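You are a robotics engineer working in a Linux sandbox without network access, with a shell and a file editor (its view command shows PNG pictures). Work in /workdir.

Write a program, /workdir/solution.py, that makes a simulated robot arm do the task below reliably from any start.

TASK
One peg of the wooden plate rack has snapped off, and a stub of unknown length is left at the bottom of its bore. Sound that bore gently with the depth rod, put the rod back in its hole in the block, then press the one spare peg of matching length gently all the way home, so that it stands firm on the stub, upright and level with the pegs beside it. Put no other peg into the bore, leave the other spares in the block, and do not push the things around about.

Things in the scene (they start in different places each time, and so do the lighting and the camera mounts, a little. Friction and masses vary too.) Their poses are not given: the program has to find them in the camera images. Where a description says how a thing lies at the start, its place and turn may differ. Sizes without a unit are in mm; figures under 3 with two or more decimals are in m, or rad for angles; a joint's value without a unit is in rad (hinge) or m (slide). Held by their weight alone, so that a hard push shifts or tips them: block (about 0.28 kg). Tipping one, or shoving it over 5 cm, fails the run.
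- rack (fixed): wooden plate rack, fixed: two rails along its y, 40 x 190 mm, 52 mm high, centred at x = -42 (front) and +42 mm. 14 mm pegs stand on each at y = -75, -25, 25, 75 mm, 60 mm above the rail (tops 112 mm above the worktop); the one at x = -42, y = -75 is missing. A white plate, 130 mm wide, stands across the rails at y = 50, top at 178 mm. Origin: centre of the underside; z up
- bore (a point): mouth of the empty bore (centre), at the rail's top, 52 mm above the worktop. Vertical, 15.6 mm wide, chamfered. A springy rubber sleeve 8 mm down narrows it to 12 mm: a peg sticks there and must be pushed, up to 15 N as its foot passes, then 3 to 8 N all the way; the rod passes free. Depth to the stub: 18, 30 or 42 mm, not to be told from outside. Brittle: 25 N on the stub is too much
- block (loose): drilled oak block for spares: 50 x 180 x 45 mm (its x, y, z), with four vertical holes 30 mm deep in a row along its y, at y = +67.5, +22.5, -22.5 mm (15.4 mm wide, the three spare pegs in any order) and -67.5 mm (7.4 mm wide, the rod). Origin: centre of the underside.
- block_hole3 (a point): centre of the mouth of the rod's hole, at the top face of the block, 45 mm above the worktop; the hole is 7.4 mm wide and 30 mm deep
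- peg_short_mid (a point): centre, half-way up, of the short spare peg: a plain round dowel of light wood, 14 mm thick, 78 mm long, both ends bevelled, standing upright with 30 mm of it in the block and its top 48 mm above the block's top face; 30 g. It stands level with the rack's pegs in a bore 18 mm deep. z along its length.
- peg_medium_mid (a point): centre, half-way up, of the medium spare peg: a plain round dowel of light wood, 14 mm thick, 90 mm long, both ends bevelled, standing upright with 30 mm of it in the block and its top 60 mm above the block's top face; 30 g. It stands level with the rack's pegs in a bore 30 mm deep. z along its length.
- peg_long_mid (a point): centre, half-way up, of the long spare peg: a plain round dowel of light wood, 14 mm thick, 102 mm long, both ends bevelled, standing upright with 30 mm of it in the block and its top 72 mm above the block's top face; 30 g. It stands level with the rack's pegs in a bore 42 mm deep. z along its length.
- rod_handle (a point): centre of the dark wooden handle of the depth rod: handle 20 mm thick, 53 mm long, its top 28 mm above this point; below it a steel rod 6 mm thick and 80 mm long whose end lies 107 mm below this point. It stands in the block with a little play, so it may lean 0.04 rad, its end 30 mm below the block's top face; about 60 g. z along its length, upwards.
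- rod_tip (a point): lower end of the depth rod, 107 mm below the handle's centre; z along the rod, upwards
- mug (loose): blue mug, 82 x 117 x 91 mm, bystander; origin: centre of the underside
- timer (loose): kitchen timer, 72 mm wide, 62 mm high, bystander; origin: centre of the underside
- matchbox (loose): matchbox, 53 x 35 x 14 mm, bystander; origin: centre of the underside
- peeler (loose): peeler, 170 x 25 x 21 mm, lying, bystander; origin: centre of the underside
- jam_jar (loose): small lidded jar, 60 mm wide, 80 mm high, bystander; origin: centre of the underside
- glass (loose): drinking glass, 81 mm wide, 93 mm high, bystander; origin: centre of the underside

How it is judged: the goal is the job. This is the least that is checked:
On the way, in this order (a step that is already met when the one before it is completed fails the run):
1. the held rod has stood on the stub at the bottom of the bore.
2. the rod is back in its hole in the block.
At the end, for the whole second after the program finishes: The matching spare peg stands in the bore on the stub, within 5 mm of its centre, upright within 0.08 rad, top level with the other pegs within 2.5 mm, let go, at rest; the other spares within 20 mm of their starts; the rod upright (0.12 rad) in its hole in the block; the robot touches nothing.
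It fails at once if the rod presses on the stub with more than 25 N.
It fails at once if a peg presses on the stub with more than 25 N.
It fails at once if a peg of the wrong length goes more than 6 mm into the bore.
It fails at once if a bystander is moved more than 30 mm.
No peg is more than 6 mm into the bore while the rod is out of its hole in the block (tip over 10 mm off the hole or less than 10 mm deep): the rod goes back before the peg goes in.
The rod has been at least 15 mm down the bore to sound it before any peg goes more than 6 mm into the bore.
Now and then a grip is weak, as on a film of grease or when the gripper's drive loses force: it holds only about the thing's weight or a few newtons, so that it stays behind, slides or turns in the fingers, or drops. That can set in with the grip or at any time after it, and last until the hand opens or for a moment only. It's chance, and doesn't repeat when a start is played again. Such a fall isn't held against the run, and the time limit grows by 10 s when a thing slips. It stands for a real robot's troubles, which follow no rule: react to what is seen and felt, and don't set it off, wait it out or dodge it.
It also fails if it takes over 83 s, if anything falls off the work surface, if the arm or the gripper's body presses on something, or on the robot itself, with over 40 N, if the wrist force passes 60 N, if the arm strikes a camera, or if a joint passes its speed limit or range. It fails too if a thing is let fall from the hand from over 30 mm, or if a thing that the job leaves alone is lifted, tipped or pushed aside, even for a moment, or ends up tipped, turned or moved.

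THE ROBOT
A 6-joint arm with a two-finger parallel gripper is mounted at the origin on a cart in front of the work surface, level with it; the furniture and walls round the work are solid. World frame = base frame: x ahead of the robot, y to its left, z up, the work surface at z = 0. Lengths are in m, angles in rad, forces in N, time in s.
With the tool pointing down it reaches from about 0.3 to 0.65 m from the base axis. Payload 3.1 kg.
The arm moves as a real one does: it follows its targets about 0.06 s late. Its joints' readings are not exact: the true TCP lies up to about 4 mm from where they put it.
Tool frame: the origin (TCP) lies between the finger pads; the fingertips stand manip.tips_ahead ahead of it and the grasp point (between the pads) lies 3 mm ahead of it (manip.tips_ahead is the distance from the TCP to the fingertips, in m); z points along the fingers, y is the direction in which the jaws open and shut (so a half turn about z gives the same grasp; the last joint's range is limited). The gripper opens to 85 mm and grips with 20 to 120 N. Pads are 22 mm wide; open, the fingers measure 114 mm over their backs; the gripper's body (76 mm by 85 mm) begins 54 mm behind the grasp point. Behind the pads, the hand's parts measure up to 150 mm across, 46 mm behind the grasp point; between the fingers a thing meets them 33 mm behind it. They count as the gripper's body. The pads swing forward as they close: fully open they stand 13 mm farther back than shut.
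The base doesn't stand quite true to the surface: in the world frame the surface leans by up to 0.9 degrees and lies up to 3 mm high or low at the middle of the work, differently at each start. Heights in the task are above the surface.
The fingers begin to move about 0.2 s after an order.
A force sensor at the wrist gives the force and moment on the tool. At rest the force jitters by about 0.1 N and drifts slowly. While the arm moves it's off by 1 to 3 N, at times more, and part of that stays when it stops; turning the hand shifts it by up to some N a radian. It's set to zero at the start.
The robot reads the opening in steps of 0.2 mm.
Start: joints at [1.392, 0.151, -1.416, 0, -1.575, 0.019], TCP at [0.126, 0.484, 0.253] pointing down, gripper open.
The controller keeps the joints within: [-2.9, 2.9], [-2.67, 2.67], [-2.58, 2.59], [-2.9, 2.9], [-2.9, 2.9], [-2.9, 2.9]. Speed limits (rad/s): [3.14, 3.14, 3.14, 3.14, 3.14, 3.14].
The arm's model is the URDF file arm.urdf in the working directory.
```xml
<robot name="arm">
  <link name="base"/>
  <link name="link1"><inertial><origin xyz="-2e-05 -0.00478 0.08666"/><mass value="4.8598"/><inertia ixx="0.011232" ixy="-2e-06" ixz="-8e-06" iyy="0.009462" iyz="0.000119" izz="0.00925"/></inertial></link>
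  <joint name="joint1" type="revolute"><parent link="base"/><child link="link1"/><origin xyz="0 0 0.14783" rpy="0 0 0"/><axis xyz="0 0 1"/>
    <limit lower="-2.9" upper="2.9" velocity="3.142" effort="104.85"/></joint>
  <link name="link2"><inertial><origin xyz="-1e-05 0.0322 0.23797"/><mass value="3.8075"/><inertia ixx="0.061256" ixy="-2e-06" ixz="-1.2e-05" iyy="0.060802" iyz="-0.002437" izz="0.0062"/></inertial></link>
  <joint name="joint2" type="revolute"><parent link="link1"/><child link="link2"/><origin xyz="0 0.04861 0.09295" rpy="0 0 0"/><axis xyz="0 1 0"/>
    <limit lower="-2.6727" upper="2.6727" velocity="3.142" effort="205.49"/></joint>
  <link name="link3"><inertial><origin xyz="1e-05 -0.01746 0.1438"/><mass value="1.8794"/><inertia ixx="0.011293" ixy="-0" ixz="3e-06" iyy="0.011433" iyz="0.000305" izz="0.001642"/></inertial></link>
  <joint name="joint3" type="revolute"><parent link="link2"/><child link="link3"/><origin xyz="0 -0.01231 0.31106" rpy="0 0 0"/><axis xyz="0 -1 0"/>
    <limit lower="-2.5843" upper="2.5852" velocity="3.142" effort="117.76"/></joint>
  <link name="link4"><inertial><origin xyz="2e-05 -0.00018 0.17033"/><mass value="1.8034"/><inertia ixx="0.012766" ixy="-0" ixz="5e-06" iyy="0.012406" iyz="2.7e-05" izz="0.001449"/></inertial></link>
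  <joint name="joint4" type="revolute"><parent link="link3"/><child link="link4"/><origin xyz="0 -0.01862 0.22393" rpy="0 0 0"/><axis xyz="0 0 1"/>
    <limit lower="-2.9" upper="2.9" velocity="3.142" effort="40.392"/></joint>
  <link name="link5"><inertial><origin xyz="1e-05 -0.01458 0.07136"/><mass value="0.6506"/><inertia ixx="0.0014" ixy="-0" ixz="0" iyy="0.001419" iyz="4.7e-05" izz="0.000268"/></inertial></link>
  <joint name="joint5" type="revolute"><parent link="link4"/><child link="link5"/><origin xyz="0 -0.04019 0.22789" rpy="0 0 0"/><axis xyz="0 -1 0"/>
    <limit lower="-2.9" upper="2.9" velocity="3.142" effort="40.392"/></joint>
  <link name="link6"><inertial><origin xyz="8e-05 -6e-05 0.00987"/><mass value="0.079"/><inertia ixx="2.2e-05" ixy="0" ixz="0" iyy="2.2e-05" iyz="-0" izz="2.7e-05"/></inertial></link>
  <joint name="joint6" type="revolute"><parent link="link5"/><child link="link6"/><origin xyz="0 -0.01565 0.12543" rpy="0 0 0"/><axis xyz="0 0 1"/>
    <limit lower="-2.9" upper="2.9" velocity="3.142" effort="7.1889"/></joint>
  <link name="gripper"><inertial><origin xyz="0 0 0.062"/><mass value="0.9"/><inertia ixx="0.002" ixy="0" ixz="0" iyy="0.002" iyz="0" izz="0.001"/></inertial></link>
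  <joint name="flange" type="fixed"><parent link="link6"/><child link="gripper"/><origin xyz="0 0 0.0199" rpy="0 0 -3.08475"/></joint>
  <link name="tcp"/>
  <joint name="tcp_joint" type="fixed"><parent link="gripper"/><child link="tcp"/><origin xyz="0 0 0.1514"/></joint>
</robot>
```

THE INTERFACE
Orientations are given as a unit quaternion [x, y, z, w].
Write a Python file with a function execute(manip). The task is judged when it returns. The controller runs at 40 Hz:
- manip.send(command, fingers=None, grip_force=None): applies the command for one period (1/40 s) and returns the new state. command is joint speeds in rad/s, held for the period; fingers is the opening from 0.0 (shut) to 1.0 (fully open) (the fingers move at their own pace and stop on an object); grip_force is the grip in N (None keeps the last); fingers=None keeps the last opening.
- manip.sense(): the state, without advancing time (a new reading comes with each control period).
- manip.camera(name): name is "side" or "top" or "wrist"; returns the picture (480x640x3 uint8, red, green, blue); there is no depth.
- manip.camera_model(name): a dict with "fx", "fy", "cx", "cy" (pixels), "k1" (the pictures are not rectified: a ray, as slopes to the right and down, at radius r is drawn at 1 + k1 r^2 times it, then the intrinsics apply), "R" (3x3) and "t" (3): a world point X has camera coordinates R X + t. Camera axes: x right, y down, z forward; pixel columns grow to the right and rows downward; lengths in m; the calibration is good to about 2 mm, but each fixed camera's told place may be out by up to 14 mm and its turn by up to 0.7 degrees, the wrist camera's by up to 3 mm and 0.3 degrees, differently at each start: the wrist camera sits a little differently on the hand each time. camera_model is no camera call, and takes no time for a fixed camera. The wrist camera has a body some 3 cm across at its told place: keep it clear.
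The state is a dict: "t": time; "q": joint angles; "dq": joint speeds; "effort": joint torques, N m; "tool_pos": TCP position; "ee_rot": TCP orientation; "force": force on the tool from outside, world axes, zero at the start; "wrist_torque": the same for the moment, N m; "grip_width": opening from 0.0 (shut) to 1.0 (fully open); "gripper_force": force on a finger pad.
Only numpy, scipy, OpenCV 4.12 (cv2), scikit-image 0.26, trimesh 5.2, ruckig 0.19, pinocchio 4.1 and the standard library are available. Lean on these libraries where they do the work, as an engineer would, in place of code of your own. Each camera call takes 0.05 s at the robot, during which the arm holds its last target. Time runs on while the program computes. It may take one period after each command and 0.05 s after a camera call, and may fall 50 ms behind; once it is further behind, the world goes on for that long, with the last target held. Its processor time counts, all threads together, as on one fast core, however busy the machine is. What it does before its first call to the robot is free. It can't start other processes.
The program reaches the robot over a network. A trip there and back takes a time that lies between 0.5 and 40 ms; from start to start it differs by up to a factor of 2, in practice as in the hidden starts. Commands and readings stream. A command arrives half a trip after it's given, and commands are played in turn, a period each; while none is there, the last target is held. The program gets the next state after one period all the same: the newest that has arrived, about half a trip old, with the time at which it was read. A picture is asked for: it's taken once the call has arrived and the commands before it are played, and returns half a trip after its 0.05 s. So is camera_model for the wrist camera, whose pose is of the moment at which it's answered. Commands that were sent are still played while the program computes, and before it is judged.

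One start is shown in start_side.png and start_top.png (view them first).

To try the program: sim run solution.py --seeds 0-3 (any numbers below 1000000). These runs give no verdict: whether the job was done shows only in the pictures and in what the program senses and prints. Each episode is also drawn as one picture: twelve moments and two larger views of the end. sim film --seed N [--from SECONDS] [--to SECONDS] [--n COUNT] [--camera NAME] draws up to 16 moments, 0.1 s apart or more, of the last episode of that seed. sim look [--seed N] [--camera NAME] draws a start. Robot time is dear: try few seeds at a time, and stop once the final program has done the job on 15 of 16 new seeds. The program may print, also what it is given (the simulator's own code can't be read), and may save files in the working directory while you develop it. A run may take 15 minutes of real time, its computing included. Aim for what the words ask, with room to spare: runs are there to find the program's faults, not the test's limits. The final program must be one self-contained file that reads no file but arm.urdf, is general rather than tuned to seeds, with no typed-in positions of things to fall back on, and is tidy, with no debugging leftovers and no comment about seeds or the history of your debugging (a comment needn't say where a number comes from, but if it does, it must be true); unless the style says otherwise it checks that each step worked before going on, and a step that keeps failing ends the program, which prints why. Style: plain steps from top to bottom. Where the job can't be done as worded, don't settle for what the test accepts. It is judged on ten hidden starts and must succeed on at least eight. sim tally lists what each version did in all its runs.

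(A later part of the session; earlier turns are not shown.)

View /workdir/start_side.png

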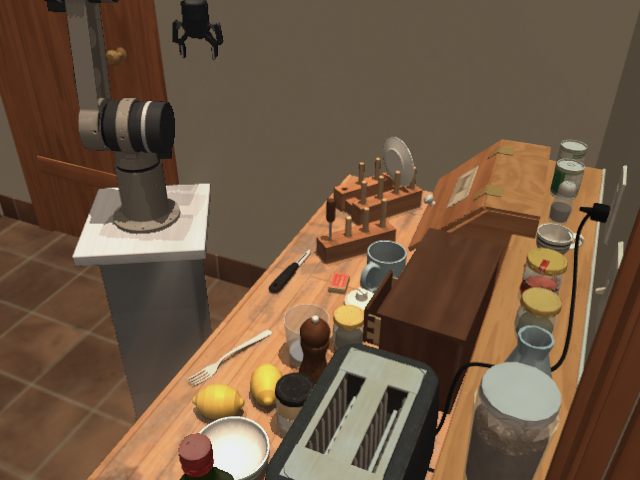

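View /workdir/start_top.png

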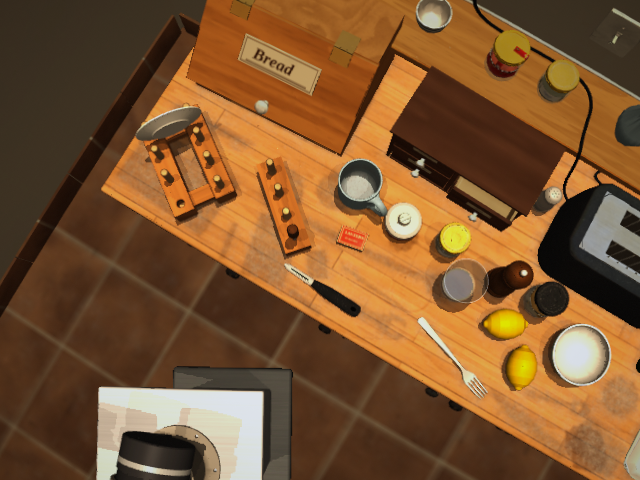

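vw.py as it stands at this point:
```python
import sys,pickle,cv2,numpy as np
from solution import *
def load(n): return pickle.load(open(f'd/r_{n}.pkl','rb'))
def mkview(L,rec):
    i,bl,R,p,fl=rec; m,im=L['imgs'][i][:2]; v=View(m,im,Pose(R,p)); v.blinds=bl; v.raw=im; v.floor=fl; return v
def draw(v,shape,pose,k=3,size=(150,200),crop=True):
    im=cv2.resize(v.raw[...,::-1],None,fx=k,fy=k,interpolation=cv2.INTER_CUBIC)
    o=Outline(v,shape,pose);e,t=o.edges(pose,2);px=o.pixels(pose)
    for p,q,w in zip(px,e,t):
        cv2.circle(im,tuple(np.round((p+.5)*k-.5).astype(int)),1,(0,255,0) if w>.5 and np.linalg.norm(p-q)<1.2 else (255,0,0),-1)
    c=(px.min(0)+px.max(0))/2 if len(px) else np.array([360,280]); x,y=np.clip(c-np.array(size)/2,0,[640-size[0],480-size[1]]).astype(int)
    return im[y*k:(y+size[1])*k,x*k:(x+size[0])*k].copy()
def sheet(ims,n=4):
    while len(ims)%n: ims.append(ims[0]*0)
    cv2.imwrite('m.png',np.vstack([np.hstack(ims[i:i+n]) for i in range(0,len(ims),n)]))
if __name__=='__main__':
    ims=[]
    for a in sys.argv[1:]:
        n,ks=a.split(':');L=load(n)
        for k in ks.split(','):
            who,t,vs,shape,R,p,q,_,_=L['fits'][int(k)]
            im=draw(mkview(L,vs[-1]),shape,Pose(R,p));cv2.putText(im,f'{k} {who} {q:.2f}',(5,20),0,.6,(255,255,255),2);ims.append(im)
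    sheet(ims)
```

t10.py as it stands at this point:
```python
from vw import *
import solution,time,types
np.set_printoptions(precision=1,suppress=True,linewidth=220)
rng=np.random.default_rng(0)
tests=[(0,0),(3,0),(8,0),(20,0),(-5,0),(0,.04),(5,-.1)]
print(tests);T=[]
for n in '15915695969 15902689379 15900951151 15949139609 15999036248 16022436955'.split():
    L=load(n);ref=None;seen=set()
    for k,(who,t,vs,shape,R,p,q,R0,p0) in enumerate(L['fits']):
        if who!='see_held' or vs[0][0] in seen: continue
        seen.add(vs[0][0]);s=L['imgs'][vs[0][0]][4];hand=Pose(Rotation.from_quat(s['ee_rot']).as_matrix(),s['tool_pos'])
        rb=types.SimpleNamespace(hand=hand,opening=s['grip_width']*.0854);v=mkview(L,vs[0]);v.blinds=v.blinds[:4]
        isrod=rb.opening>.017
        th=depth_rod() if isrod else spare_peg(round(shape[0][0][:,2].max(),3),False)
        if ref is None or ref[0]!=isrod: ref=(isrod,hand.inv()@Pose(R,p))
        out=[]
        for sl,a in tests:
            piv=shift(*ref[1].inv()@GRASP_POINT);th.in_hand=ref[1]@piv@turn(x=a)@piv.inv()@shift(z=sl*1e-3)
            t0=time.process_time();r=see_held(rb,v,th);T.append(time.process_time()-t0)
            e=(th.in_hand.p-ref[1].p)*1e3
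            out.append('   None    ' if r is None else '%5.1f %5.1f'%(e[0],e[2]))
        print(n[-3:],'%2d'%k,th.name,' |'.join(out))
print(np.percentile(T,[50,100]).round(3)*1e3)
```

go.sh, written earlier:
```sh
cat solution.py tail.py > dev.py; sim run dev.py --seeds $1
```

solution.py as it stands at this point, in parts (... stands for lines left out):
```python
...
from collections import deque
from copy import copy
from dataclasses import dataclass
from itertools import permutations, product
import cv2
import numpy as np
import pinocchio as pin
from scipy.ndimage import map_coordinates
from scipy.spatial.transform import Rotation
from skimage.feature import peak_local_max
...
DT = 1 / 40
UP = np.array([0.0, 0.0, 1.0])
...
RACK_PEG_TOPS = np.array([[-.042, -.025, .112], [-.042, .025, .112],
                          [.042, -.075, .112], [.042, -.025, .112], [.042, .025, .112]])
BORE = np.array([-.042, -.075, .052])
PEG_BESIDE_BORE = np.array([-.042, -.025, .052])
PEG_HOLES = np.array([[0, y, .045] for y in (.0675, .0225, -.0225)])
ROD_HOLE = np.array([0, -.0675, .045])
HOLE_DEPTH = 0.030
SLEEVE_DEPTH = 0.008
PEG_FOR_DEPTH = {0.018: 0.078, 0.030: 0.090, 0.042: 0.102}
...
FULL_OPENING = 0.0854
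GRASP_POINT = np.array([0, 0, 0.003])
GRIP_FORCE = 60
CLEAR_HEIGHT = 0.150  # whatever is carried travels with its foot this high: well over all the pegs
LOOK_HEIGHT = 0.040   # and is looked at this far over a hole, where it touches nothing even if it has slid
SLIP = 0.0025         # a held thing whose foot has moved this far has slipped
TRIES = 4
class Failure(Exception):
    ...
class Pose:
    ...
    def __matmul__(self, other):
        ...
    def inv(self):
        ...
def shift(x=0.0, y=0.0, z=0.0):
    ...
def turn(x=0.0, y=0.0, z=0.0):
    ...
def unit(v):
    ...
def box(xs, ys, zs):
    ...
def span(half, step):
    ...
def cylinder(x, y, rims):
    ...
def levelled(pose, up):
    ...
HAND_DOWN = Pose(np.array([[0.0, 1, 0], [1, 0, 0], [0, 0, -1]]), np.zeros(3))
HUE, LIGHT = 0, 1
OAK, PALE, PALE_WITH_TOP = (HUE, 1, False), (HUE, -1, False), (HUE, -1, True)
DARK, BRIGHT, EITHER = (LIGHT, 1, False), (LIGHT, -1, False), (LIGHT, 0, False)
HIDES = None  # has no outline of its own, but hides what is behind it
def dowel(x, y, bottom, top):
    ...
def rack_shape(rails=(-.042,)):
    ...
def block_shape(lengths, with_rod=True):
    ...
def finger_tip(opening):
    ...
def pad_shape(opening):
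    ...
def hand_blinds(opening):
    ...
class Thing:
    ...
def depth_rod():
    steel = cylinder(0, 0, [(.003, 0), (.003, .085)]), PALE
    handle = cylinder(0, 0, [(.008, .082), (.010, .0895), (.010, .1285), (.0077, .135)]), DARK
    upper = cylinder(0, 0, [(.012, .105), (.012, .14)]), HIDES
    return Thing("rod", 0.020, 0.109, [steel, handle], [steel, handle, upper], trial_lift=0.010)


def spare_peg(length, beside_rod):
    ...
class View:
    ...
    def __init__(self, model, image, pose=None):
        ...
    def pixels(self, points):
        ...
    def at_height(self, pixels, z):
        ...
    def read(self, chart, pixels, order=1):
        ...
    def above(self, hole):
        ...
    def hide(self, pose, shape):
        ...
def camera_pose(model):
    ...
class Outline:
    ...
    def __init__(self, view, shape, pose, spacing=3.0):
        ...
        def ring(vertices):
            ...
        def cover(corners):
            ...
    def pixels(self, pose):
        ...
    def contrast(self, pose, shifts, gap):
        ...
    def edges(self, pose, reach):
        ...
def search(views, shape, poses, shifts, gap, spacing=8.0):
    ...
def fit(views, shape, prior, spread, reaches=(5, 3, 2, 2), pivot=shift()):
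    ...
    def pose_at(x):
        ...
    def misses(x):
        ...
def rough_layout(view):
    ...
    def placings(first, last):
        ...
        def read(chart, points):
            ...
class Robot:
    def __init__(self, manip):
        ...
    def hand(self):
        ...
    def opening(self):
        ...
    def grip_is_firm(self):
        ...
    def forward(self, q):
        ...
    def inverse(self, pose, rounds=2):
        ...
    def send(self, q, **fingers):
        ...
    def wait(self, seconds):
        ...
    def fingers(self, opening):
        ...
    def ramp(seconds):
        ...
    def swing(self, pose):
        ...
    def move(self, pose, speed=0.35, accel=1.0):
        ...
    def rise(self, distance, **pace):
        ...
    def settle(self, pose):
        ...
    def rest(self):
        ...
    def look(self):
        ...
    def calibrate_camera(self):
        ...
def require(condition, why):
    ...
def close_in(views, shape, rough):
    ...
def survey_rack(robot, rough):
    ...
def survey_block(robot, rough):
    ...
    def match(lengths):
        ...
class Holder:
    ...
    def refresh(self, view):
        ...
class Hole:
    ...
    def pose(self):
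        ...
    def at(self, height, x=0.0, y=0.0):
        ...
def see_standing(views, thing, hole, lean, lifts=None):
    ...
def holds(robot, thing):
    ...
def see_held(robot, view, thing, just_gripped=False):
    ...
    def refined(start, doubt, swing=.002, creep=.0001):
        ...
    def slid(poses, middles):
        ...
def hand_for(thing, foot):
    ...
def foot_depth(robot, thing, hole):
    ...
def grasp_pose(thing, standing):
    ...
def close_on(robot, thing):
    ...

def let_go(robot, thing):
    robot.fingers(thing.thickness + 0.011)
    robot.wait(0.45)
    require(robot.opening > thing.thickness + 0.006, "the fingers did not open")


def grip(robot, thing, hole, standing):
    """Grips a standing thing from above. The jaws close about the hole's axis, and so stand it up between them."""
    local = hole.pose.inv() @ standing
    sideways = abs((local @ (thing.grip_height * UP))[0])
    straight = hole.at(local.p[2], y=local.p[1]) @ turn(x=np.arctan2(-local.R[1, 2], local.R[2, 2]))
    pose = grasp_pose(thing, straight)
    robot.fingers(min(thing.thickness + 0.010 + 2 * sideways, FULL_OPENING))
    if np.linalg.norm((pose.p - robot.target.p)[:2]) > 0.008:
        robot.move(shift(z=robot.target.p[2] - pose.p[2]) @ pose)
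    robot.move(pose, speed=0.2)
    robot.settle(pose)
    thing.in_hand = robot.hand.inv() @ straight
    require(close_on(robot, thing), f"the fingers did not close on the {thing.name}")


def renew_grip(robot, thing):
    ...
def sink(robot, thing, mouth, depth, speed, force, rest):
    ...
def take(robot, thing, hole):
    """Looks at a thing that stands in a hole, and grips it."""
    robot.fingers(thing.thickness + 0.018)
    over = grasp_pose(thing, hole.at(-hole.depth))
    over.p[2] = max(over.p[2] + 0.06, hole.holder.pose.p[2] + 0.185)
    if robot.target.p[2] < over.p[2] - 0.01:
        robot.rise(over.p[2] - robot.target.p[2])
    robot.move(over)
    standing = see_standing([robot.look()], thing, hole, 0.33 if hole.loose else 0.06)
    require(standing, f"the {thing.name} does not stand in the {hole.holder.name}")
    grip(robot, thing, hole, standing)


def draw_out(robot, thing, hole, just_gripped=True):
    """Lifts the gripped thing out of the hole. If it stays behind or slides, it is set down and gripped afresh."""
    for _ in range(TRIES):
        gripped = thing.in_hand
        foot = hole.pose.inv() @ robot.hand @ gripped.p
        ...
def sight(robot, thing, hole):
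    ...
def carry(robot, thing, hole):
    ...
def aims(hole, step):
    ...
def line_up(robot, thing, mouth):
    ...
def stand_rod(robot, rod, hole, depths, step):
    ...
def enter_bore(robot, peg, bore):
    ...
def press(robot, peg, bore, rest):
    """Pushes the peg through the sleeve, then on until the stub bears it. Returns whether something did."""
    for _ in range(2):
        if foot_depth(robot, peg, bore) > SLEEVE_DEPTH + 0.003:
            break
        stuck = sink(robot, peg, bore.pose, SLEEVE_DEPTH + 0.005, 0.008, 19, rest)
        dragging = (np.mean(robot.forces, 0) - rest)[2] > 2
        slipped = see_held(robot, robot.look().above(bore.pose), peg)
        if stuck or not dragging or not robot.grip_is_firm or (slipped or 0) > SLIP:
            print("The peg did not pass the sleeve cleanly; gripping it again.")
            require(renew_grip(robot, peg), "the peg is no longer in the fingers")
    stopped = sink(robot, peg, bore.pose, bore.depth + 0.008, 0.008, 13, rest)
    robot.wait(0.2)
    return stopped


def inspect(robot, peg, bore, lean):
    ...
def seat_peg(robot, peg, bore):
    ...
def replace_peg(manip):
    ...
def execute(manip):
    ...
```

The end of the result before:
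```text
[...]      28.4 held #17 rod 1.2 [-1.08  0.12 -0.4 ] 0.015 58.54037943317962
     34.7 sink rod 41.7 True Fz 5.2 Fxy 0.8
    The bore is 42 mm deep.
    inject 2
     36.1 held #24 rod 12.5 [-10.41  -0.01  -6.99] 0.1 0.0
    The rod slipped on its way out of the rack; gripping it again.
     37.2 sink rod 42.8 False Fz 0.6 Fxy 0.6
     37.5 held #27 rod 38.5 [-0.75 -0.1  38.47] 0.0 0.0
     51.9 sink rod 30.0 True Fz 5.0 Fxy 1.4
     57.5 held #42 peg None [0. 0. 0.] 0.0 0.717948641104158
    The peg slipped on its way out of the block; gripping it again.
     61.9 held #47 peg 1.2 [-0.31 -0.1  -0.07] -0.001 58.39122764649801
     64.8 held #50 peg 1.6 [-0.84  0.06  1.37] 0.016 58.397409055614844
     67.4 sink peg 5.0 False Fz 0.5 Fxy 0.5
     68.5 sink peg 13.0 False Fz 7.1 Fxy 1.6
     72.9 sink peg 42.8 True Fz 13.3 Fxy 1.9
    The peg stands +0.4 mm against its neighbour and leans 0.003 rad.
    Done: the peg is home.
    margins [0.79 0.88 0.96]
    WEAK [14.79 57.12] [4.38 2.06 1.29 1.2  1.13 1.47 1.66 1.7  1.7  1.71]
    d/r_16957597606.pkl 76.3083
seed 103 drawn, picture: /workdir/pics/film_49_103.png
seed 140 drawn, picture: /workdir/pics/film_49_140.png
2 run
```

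```bash
cd /workdir; cat > t14.py <<'E'
from vw import *
np.set_printoptions(precision=1,suppress=True,linewidth=220)
for n in '15915695969 15902689379 15900951151 15999036248 16022436955 15718645171 15745820595 15725016161'.split():
    L=load(n);ref=None;seen=set();out={'rod':[], 'peg':[]}
    for k,(who,t,vs,shape,R,p,q,R0,p0) in enumerate(L['fits']):
        if who!='see_held' or vs[0][0] in seen: continue
        seen.add(vs[0][0]);s=L['imgs'][vs[0][0]][4];hand=Pose(Rotation.from_quat(s['ee_rot']).as_matrix(),s['tool_pos'])
        w=s['grip_width']*.0854;v=mkview(L,vs[0]);v.blinds=[v.pose.inv()@hand@b for b in hand_blinds(w)]
        isrod=w>.017
        th=depth_rod() if isrod else spare_peg(round(shape[0][0][:,2].max(),3),False)
        if ref is None or ref[0]!=isrod: ref=(isrod,hand.inv()@Pose(R,p))
        P=hand@ref[1];o=Outline(v,th.held_shape,P);e,tr=o.edges(P,3);m=((e-o.pixels(P))*o.normals).sum(1);z=o.points[:,2]
        side=(z>.004)&(o.chart==0)
        out[th.name].append([np.median(m[c&(tr>.5)]) for c in((z<.002)&(o.normals[:,1]<-.7),side&(o.normals[:,0]<0),side&(o.normals[:,0]>0),o.chart==1)])
    print(n,'rod',np.nanmean(out['rod'],0),np.nanstd(out['rod'],0),'peg',*np.array(out['peg']))
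L=load('16957597606')
for k,f in enumerate(L['fits'][:18]): print(k,f[0],round(f[6],2),end=' | ')
E
python t14.py 2>/dev/null; python vw.py 16957597606:8,9,10,11,12,14,17 16854830501:42,43,45,47
```

View /workdir/m.png

```text
15915695969 rod [-1.9 -0.1 -0.3  0. ] [0.1 0.1 0.  0.1] peg [-0.7 -0.  -0.  -0. ] [-0.6 -0.5 -0.3 -0.1] [ nan -0.2 -0.   0.1]
15902689379 rod [-1.9 -0.3 -0.2 -0. ] [0.1 0.  0.1 0.1] peg [ 0.3 -0.1  0.1 -0.2] [ 0.3 -0.1 -0.2 -0.7] [ nan  0.3 -0.4 -0.5]
15900951151 rod [-1.7 -0.4 -0.4 -0. ] [0.  0.1 0.1 0.1] peg [-0.2 -0.1 -0.6 -0.3] [-0.1  nan -0.2 -0.3] [ nan  0.7 -0.  -0.2]
15999036248 rod [-1.7 -0.3 -0.3  0. ] [0.2 0.1 0.1 0.1] peg [-1.  -0.1 -0.2 -0.2] [-1.3 -1.  -0.6 -0.3] [ nan -0.   0.2 -0.4]
16022436955 rod [-2.8 -0.5 -0.5 -0. ] [0.2 0.2 0.1 0. ] peg [-2.9 -0.4 -0.4 -0.7] [-2.5 -1.5 -0.6 -0.6] [ nan -0.2 -0.1 -0.1]
15718645171 rod [-2.1 -0.4 -0.4  0.1] [0.1 0.1 0.1 0.1] peg [ 0.2 -0.2 -0.3 -0.2] [ 0.2 -1.4 -0.2 -0.1]
15745820595 rod [-2.3 -0.3 -0.1 -0.1] [0.1 0.1 0.  0.1] peg [ 0.4 -0.  -0.  -2.7] [-0.7  0.5 -0.6 -0.4] [-0.7  0.8 -0.6 -0.4]
15725016161 rod [-2.2 -0.4 -0.1 -0.1] [0.5 0.2 0.2 0.1] peg [-0.2 -0.1 -0.1 -0.6] [-0.3 -0.5 -0.3  nan]
0 calibrate_camera 0.99 | 1 survey_rack 0.75 | 2 survey_block 0.83 | 3 survey_block 0.88 | 4 see_standing 0.92 | 5 refined 0.88 | 6 refined 0.86 | 7 see_held 0.86 | 8 see_standing 0.92 | 9 refined 1.0 | 10 see_standing 0.98 | 11 refined 0.96 | 12 see_standing 0.99 | 13 refined 0.98 | 14 see_held 0.98 | 15 refined 0.82 | 16 refined 0.82 | 17 refined 1.0 |
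```

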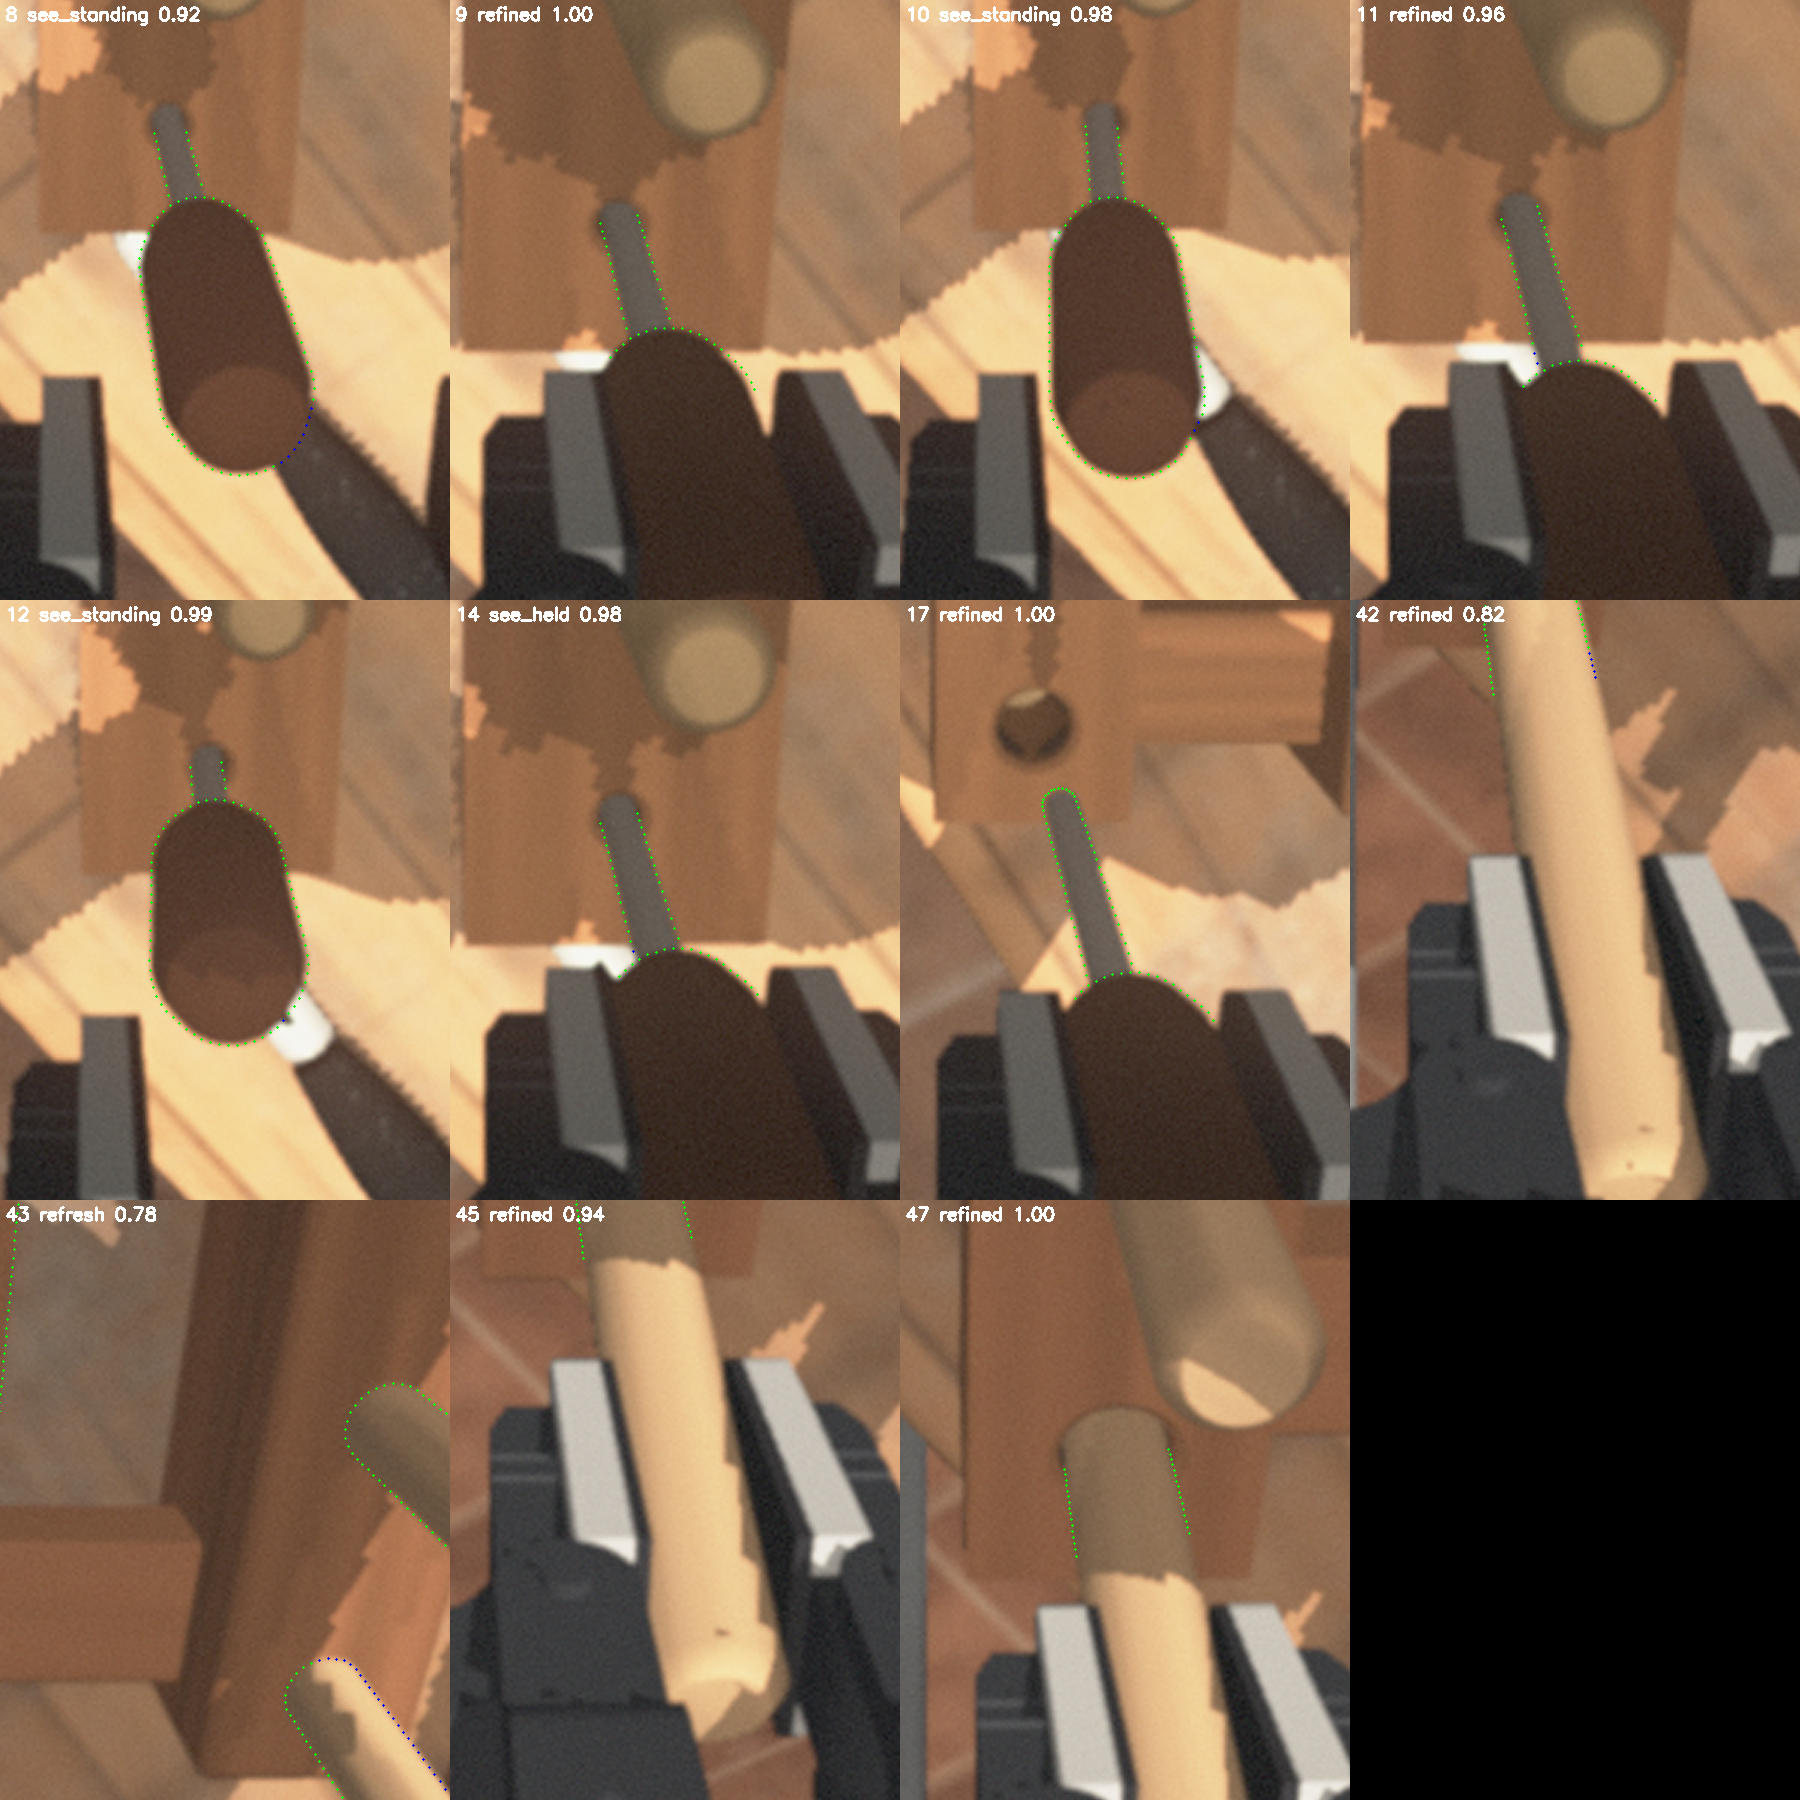

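```bash
cd /workdir; python - <<'E'
s=open('solution.py').read()
def rep(a,b):
    global s
    assert s.count(a)==1,a
    s=s.replace(a,b)
rep("[(.003, 0), (.003, .085)]","[(.001, .0002), (.0028, .002), (.003, .003), (.003, .085)]")
rep('''    grip(robot, thing, hole, standing)


def draw_out''','''    grip(robot, thing, hole, standing)
    if thing.name == "rod":  # it may have rolled round its hole as the jaws closed
        pose, share = fit([robot.look().above(hole.pose)], thing.held_shape, robot.hand @ thing.in_hand,
                          [.0005, .0003, .0002, .02, .004, 1e-4], (9, 5, 3, 2))
        if share > 0.5:
            thing.in_hand = robot.hand.inv() @ pose


def draw_out''')
rep('''        dragging = (np.mean(robot.forces, 0) - rest)[2] > 2
        slipped = see_held(robot, robot.look().above(bore.pose), peg)
        if stuck or not dragging or not robot.grip_is_firm or (slipped or 0) > SLIP:
''','''        sliding = (np.mean(robot.forces, 0) - rest)[2] < 2
        if sliding:  # the fingers went on without it: it still stands on the sleeve
            peg.in_hand = peg.in_hand @ shift(z=foot_depth(robot, peg, bore) - SLEEVE_DEPTH)
        if stuck or sliding or not robot.grip_is_firm:
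''')
open('solution.py','w').write(s)
E
python t14.py 2>/dev/null | cut -c1-75; python t10.py | awk 'NR==1 || (/rod/ && NR%3==0) || /^\[/'; sh go.sh 20-27
```

```text
15915695969 rod [-0.3 -0.1 -0.4  0. ] [0.1 0.1 0.1 0.1] peg [-0.7 -0.  -0. 
15902689379 rod [ nan -0.3 -0.2 -0. ] [nan 0.  0.1 0.1] peg [ 0.3 -0.1  0.1
15900951151 rod [-0.1 -0.4 -0.4 -0. ] [0.  0.1 0.1 0.1] peg [-0.2 -0.1 -0.6
15999036248 rod [-0.5 -0.3 -0.3  0. ] [0.  0.1 0.2 0.1] peg [-1.  -0.1 -0.2
16022436955 rod [-0.9 -0.5 -0.5 -0. ] [0.  0.1 0.1 0. ] peg [-2.9 -0.4 -0.4
15718645171 rod [-0.3 -0.3 -0.4  0.1] [0.1 0.1 0.1 0.1] peg [ 0.2 -0.2 -0.3
15745820595 rod [-0.7 -0.3 -0.1 -0.1] [0.  0.1 0.1 0.1] peg [ 0.4 -0.  -0. 
15725016161 rod [-1.5 -0.4 -0.1 -0.1] [0.  0.2 0.1 0.1] peg [-0.2 -0.1 -0.1
0 calibrate_camera 0.99 | 1 survey_rack 0.75 | 2 survey_block 0.83 | 3 surv
[(0, 0), (3, 0), (8, 0), (20, 0), (-5, 0), (0, 0.04), (5, -0.1)]
969  6 rod   0.0   0.0 | -0.1  -0.0 | -0.1  -0.1 | -0.1  -0.0 | -0.1   0.0 | -0.3   0.1 | -0.3   0.1
969 11 rod   0.0   0.0 | -0.0  -0.1 |  0.0  -0.1 | -0.0  -0.1 | -0.0  -0.1 | -0.2  -0.0 | -0.2   0.0
969 16 rod   0.0   0.0 | -0.0  -0.1 | -0.0  -0.1 | -0.0  -0.1 | -0.0  -0.0 | -0.6  -0.1 | -0.6  -0.0
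379  8 rod   0.0   0.0 | -0.0  -0.1 | -0.0  -0.2 | -0.0  -0.1 | -0.0  -0.0 | -0.1  -0.1 | -0.1  -0.1
379 12 rod   0.0   0.0 | -0.0  -0.0 | -0.0  -0.0 | -0.0   0.0 | -0.1   0.1 | -0.1   0.1 | -0.1  -0.0
151  5 rod   0.0   0.0 | -0.0   0.0 | -0.0   0.0 | -0.0   0.0 | -0.0   0.1 |  0.0   0.2 |  0.0   0.3
151 10 rod   0.0   0.0 |  0.0  -0.2 |  0.0  -0.2 |  0.0  -0.2 |  0.0  -0.2 |  4.2  -1.8 |  0.6  -0.2
151 14 rod   0.0   0.0 | -0.1   0.0 | -0.0  -0.0 | -0.1   0.0 | -0.1   0.1 | -0.2   0.2 | -0.2   0.1
609  6 rod   0.1   4.2 |  0.1   4.2 |  0.1   4.2 |  0.1   4.2 |  0.0   5.0 |  0.4   3.2 |  0.4   3.3
609 11 rod   0.1   4.2 |  0.1   4.2 |  0.1   4.2 |  0.1   4.2 |  0.0   5.0 |  4.4   2.2 |  0.9   3.5
609 16 rod   0.1   4.3 |  0.1   4.3 |  0.1   4.3 |  0.1   4.3 |  0.0   5.0 |  4.4   2.3 |  0.7   3.8
248  6 rod   0.0   0.0 | -0.0  -0.1 | -0.0  -0.2 | -0.1  -0.1 | -0.1  -0.0 | -0.2  -0.0 | -0.2  -0.0
248 11 rod   0.0   0.0 |  0.0  -0.1 |  0.0  -0.1 |  0.0  -0.1 | -0.0   0.0 | -0.0   0.0 |  0.0  -0.2
248 16 rod   0.0   0.0 |  0.0  -0.1 |  0.0  -0.1 |  0.0  -0.0 | -0.0  -0.0 | -0.0  -0.0 | -0.1  -0.0
955  8 rod   0.0   0.0 | -0.1  -0.1 | -0.1  -0.1 | -0.1  -0.1 | -0.1  -0.1 | -0.6  -0.3 | -0.6  -0.3
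955 12 rod   0.0   0.0 | -0.1  -0.0 | -0.1  -0.1 | -0.1  -0.0 | -0.1   0.0 | -0.6   0.1 | -0.6   0.1
[ 38. 200.]
seed 20: ran (53.8 s, 0.71 s of it while the program computed)
  peaks (forces smoothed over 0.04 s; joint_speed as a share of its limit): {'wrist_N': 18.15, 'joint_speed': 0.48}
  printed:
    lengths [0.102, 0.09, 0.078]
     17.4 sink rod 18.0 True Fz 4.0 Fxy 0.5
    The bore is 18 mm deep.
     26.9 sink rod 30.3 True Fz 4.4 Fxy 0.5
     32.7 held #25 peg 1.6 [-0.35  0.23 -0.15] -0.001 58.35086338338442
     35.8 held #28 peg 1.3 [-0.89  0.09  0.94] 0.027 5.902169278015208
     38.3 sink peg 5.2 False Fz 0.3 Fxy 0.4
     39.3 sink peg 13.2 False Fz 1.2 Fxy 0.8
    The peg did not pass the sleeve cleanly; gripping it again.
     40.7 sink peg 13.1 False Fz 8.9 Fxy 1.1
     41.8 sink peg 18.6 True Fz 13.5 Fxy 1.3
    The peg stands +3.0 mm against its neighbour and leans 0.011 rad.
    It is not firmly home and straight yet; pressing it again.
     48.8 sink peg 18.3 True Fz 15.0 Fxy 5.1
    The peg stands +1.8 mm against its neighbour and leans 0.005 rad.
    Done: the peg is home.
    margins [0.83 0.89 0.99]
    WEAK [34.82 39.37] [7.41 6.13 5.95 5.92 5.91 5.91 5.91 5.9  5.9  5.9 ]
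    d/r_17185734765.pkl 52.275
seed 21: ran (46.69 s, 0.94 s of it while the program computed)
  peaks (forces smoothed over 0.04 s; joint_speed as a share of its limit): {'wrist_N': 14.8, 'joint_speed': 0.47}
  printed:
    lengths [0.078, 0.09, 0.102]
     14.2 held #11 rod 1.2 [-1.1   0.09 -0.34] 0.014 58.52520593907684
     18.2 sink rod 17.5 True Fz 4.1 Fxy 0.4
    The bore is 18 mm deep.
     28.2 sink rod 30.0 True Fz 4.7 Fxy 0.9
     34.5 held #35 peg 2.0 [-0.09  0.15 -0.  ] 0.001 58.35066140309209
     37.4 held #38 peg 1.4 [-0.95  0.03  1.06] 0.022 58.38275120855542
     40.2 sink peg 5.0 False Fz 0.2 Fxy 0.5
     41.2 sink peg 13.2 False Fz 6.8 Fxy 1.6
     42.0 sink peg 18.2 True Fz 14.0 Fxy 2.5
    The peg stands +0.7 mm against its neighbour and leans 0.009 rad.
    Done: the peg is home.
    margins [0.74 0.8  0.83]
    d/r_17157725353.pkl 45.2167
seed 22: ran (55.63 s, 0.86 s of it while the program computed)
  peaks (forces smoothed over 0.04 s; joint_speed as a share of its limit): {'wrist_N': 13.21, 'joint_speed': 0.48}
  printed:
    lengths [0.102, 0.078, 0.09]
     18.8 sink rod 30.4 True Fz 4.2 Fxy 0.9
    The bore is 30 mm deep.
     28.2 sink rod 30.5 True Fz 4.3 Fxy 0.5
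     34.0 held #24 peg 3.0 [-0.93  0.49  2.84] 0.022 58.357221947517246
    The peg slipped on its way out of the block; gripping it again.
     36.9 sink peg 27.6 True Fz 6.0 Fxy 0.7
     41.7 held #29 peg 1.6 [-0.05  0.1   0.11] 0.004 58.43918125145137
     44.6 held #32 peg 1.6 [-1.57  0.03  0.44] 0.023 58.38806928775739
     47.2 sink peg 5.1 False Fz 0.4 Fxy 0.6
     48.3 sink peg 13.2 False Fz 7.5 Fxy 1.3
     50.7 sink peg 29.6 True Fz 13.2 Fxy 1.1
    The peg stands +1.0 mm against its neighbour and leans 0.006 rad.
    Done: the peg is home.
    margins [0.82 0.85 0.99]
    WEAK [33.85 33.88] [7.69]
    d/r_17188792559.pkl 54.125
seed 23: ran (55.28 s, 0.66 s of it while the program computed)
  peaks (forces smoothed over 0.04 s; joint_speed as a share of its limit): {'wrist_N': 13.99, 'joint_speed': 0.48}
  printed:
    lengths [0.09, 0.078, 0.102]
     19.9 sink rod 42.6 True Fz 4.4 Fxy 0.6
    The bore is 42 mm deep.
     29.4 sink rod 30.5 True Fz 4.8 Fxy 1.0
     35.2 held #23 peg None [0. 0. 0.] 0.0 1.092449901625514
    The peg slipped on its way out of the block; gripping it again.
     42.7 held #31 peg 1.4 [-1.32  0.04  0.49] 0.018 58.40773497358896
     45.3 sink peg 5.2 False Fz 0.2 Fxy 0.7
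     46.3 sink peg 13.1 False Fz 7.3 Fxy 1.1
     50.4 sink peg 42.6 True Fz 13.9 Fxy 1.6
    The peg stands -0.8 mm against its neighbour and leans 0.002 rad.
    Done: the peg is home.
    margins [0.89 0.89 0.98]
    WEAK [34.19 35.4 ] [4.4  1.43 1.21 1.13 1.13 1.14 1.14 1.14 1.12 1.1 ]
    d/r_17195116741.pkl 53.8083
seed 24: ran (50.86 s, 0.84 s of it while the program computed)
  peaks (forces smoothed over 0.04 s; joint_speed as a share of its limit): {'wrist_N': 13.33, 'joint_speed': 0.48}
  printed:
    lengths [0.09, 0.078, 0.102]
     20.3 sink rod 42.7 True Fz 4.3 Fxy 0.6
    The bore is 42 mm deep.
     29.7 sink rod 30.6 True Fz 4.2 Fxy 0.6
     35.4 held #26 peg 1.7 [ 0.05 -0.34  0.2 ] 0.007 58.40623118681833
     40.8 sink peg 5.1 False Fz 0.3 Fxy 1.0
     41.9 sink peg 13.2 False Fz 7.3 Fxy 1.5
     45.9 sink peg 42.1 True Fz 13.2 Fxy 1.1
    The peg stands -0.5 mm against its neighbour and leans 0.019 rad.
    Done: the peg is home.
    margins [0.85 0.87 0.97]
    d/r_17271889237.pkl 49.275
seed 25: ran (64.92 s, 1.27 s of it while the program computed)
  peaks (forces smoothed over 0.04 s; joint_speed as a share of its limit): {'wrist_N': 13.15, 'joint_speed': 0.48}
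  printed:
    lengths [0.078, 0.102, 0.09]
     19.5 sink rod 30.6 True Fz 4.5 Fxy 0.5
    The bore is 30 mm deep.
     29.4 sink rod 30.5 True Fz 3.7 Fxy 0.7
     35.3 held #31 peg 7.2 [-3.89 -0.02 -6.12] 0.027 58.355101461784216
    The peg slipped on its way out of the block; gripping it again.
     38.2 sink peg 29.9 False Fz 2.0 Fxy 0.7
     43.0 held #35 peg 7.4 [-4.07  0.02 -6.22] 0.03 58.34920737470384
    The peg slipped on its way out of the block; gripping it again.
     45.9 sink peg 30.0 False Fz 3.1 Fxy 1.3
     56.4 sink peg 5.1 False Fz 0.4 Fxy 0.5
     57.4 sink peg 13.2 False Fz 7.3 Fxy 1.1
     59.8 sink peg 29.9 True Fz 13.3 Fxy 1.5
    The peg stands -0.2 mm against its neighbour and leans 0.007 rad.
    Done: the peg is home.
    margins [0.82 0.85 0.92]
    d/r_17343792717.pkl 63.2667
seed 26: ran (38.73 s, 0.69 s of it while the program computed)
  peaks (forces smoothed over 0.04 s; joint_speed as a share of its limit): {'wrist_N': 5.66, 'joint_speed': 0.47}
  printed:
    lengths [0.09, 0.102, 0.078]
     13.7 held #11 rod 1.2 [-1.15  0.05  0.29] 0.011 58.52942150551826
     19.1 sink rod 29.1 True Fz 3.8 Fxy 0.5
    The bore is 30 mm deep.
     28.6 sink rod 29.7 True Fz 4.9 Fxy 1.2
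     34.7 held #32 peg 1.6 [0.01 0.06 0.05] 0.002 58.347997155469784
     37.3 held #35 peg None [0. 0. 0.] 0.0 58.36880921400734
    Stopped: the peg is no longer in the fingers
    margins [0.64 0.7  0.77]
    d/r_17281496839.pkl 37.3
seed 27: ran (48.81 s, 0.82 s of it while the program computed)
  peaks (forces smoothed over 0.04 s; joint_speed as a share of its limit): {'wrist_N': 14.08, 'joint_speed': 0.47}
  printed:
    lengths [0.09, 0.078, 0.102]
     19.1 sink rod 30.0 True Fz 4.3 Fxy 0.7
    The bore is 30 mm deep.
     28.9 sink rod 30.3 True Fz 4.5 Fxy 1.2
     40.8 sink peg 5.1 False Fz 0.5 Fxy 0.7
     41.8 sink peg 13.0 False Fz 6.9 Fxy 1.5
     44.1 sink peg 29.6 True Fz 13.6 Fxy 1.9
    The peg stands -0.4 mm against its neighbour and leans 0.007 rad.
    Done: the peg is home.
    margins [0.82 0.84 0.94]
    d/r_17316520842.pkl 47.2917
seed 20 drawn, picture: /workdir/pics/film_57_20.png
seed 21 drawn, picture: /workdir/pics/film_57_21.png
seed 22 drawn, picture: /workdir/pics/film_57_22.png
seed 23 drawn, picture: /workdir/pics/film_57_23.png
seed 24 drawn, picture: /workdir/pics/film_57_24.png
seed 25 drawn, picture: /workdir/pics/film_57_25.png
seed 26 drawn, picture: /workdir/pics/film_57_26.png
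seed 27 drawn, picture: /workdir/pics/film_57_27.png
8 run
```

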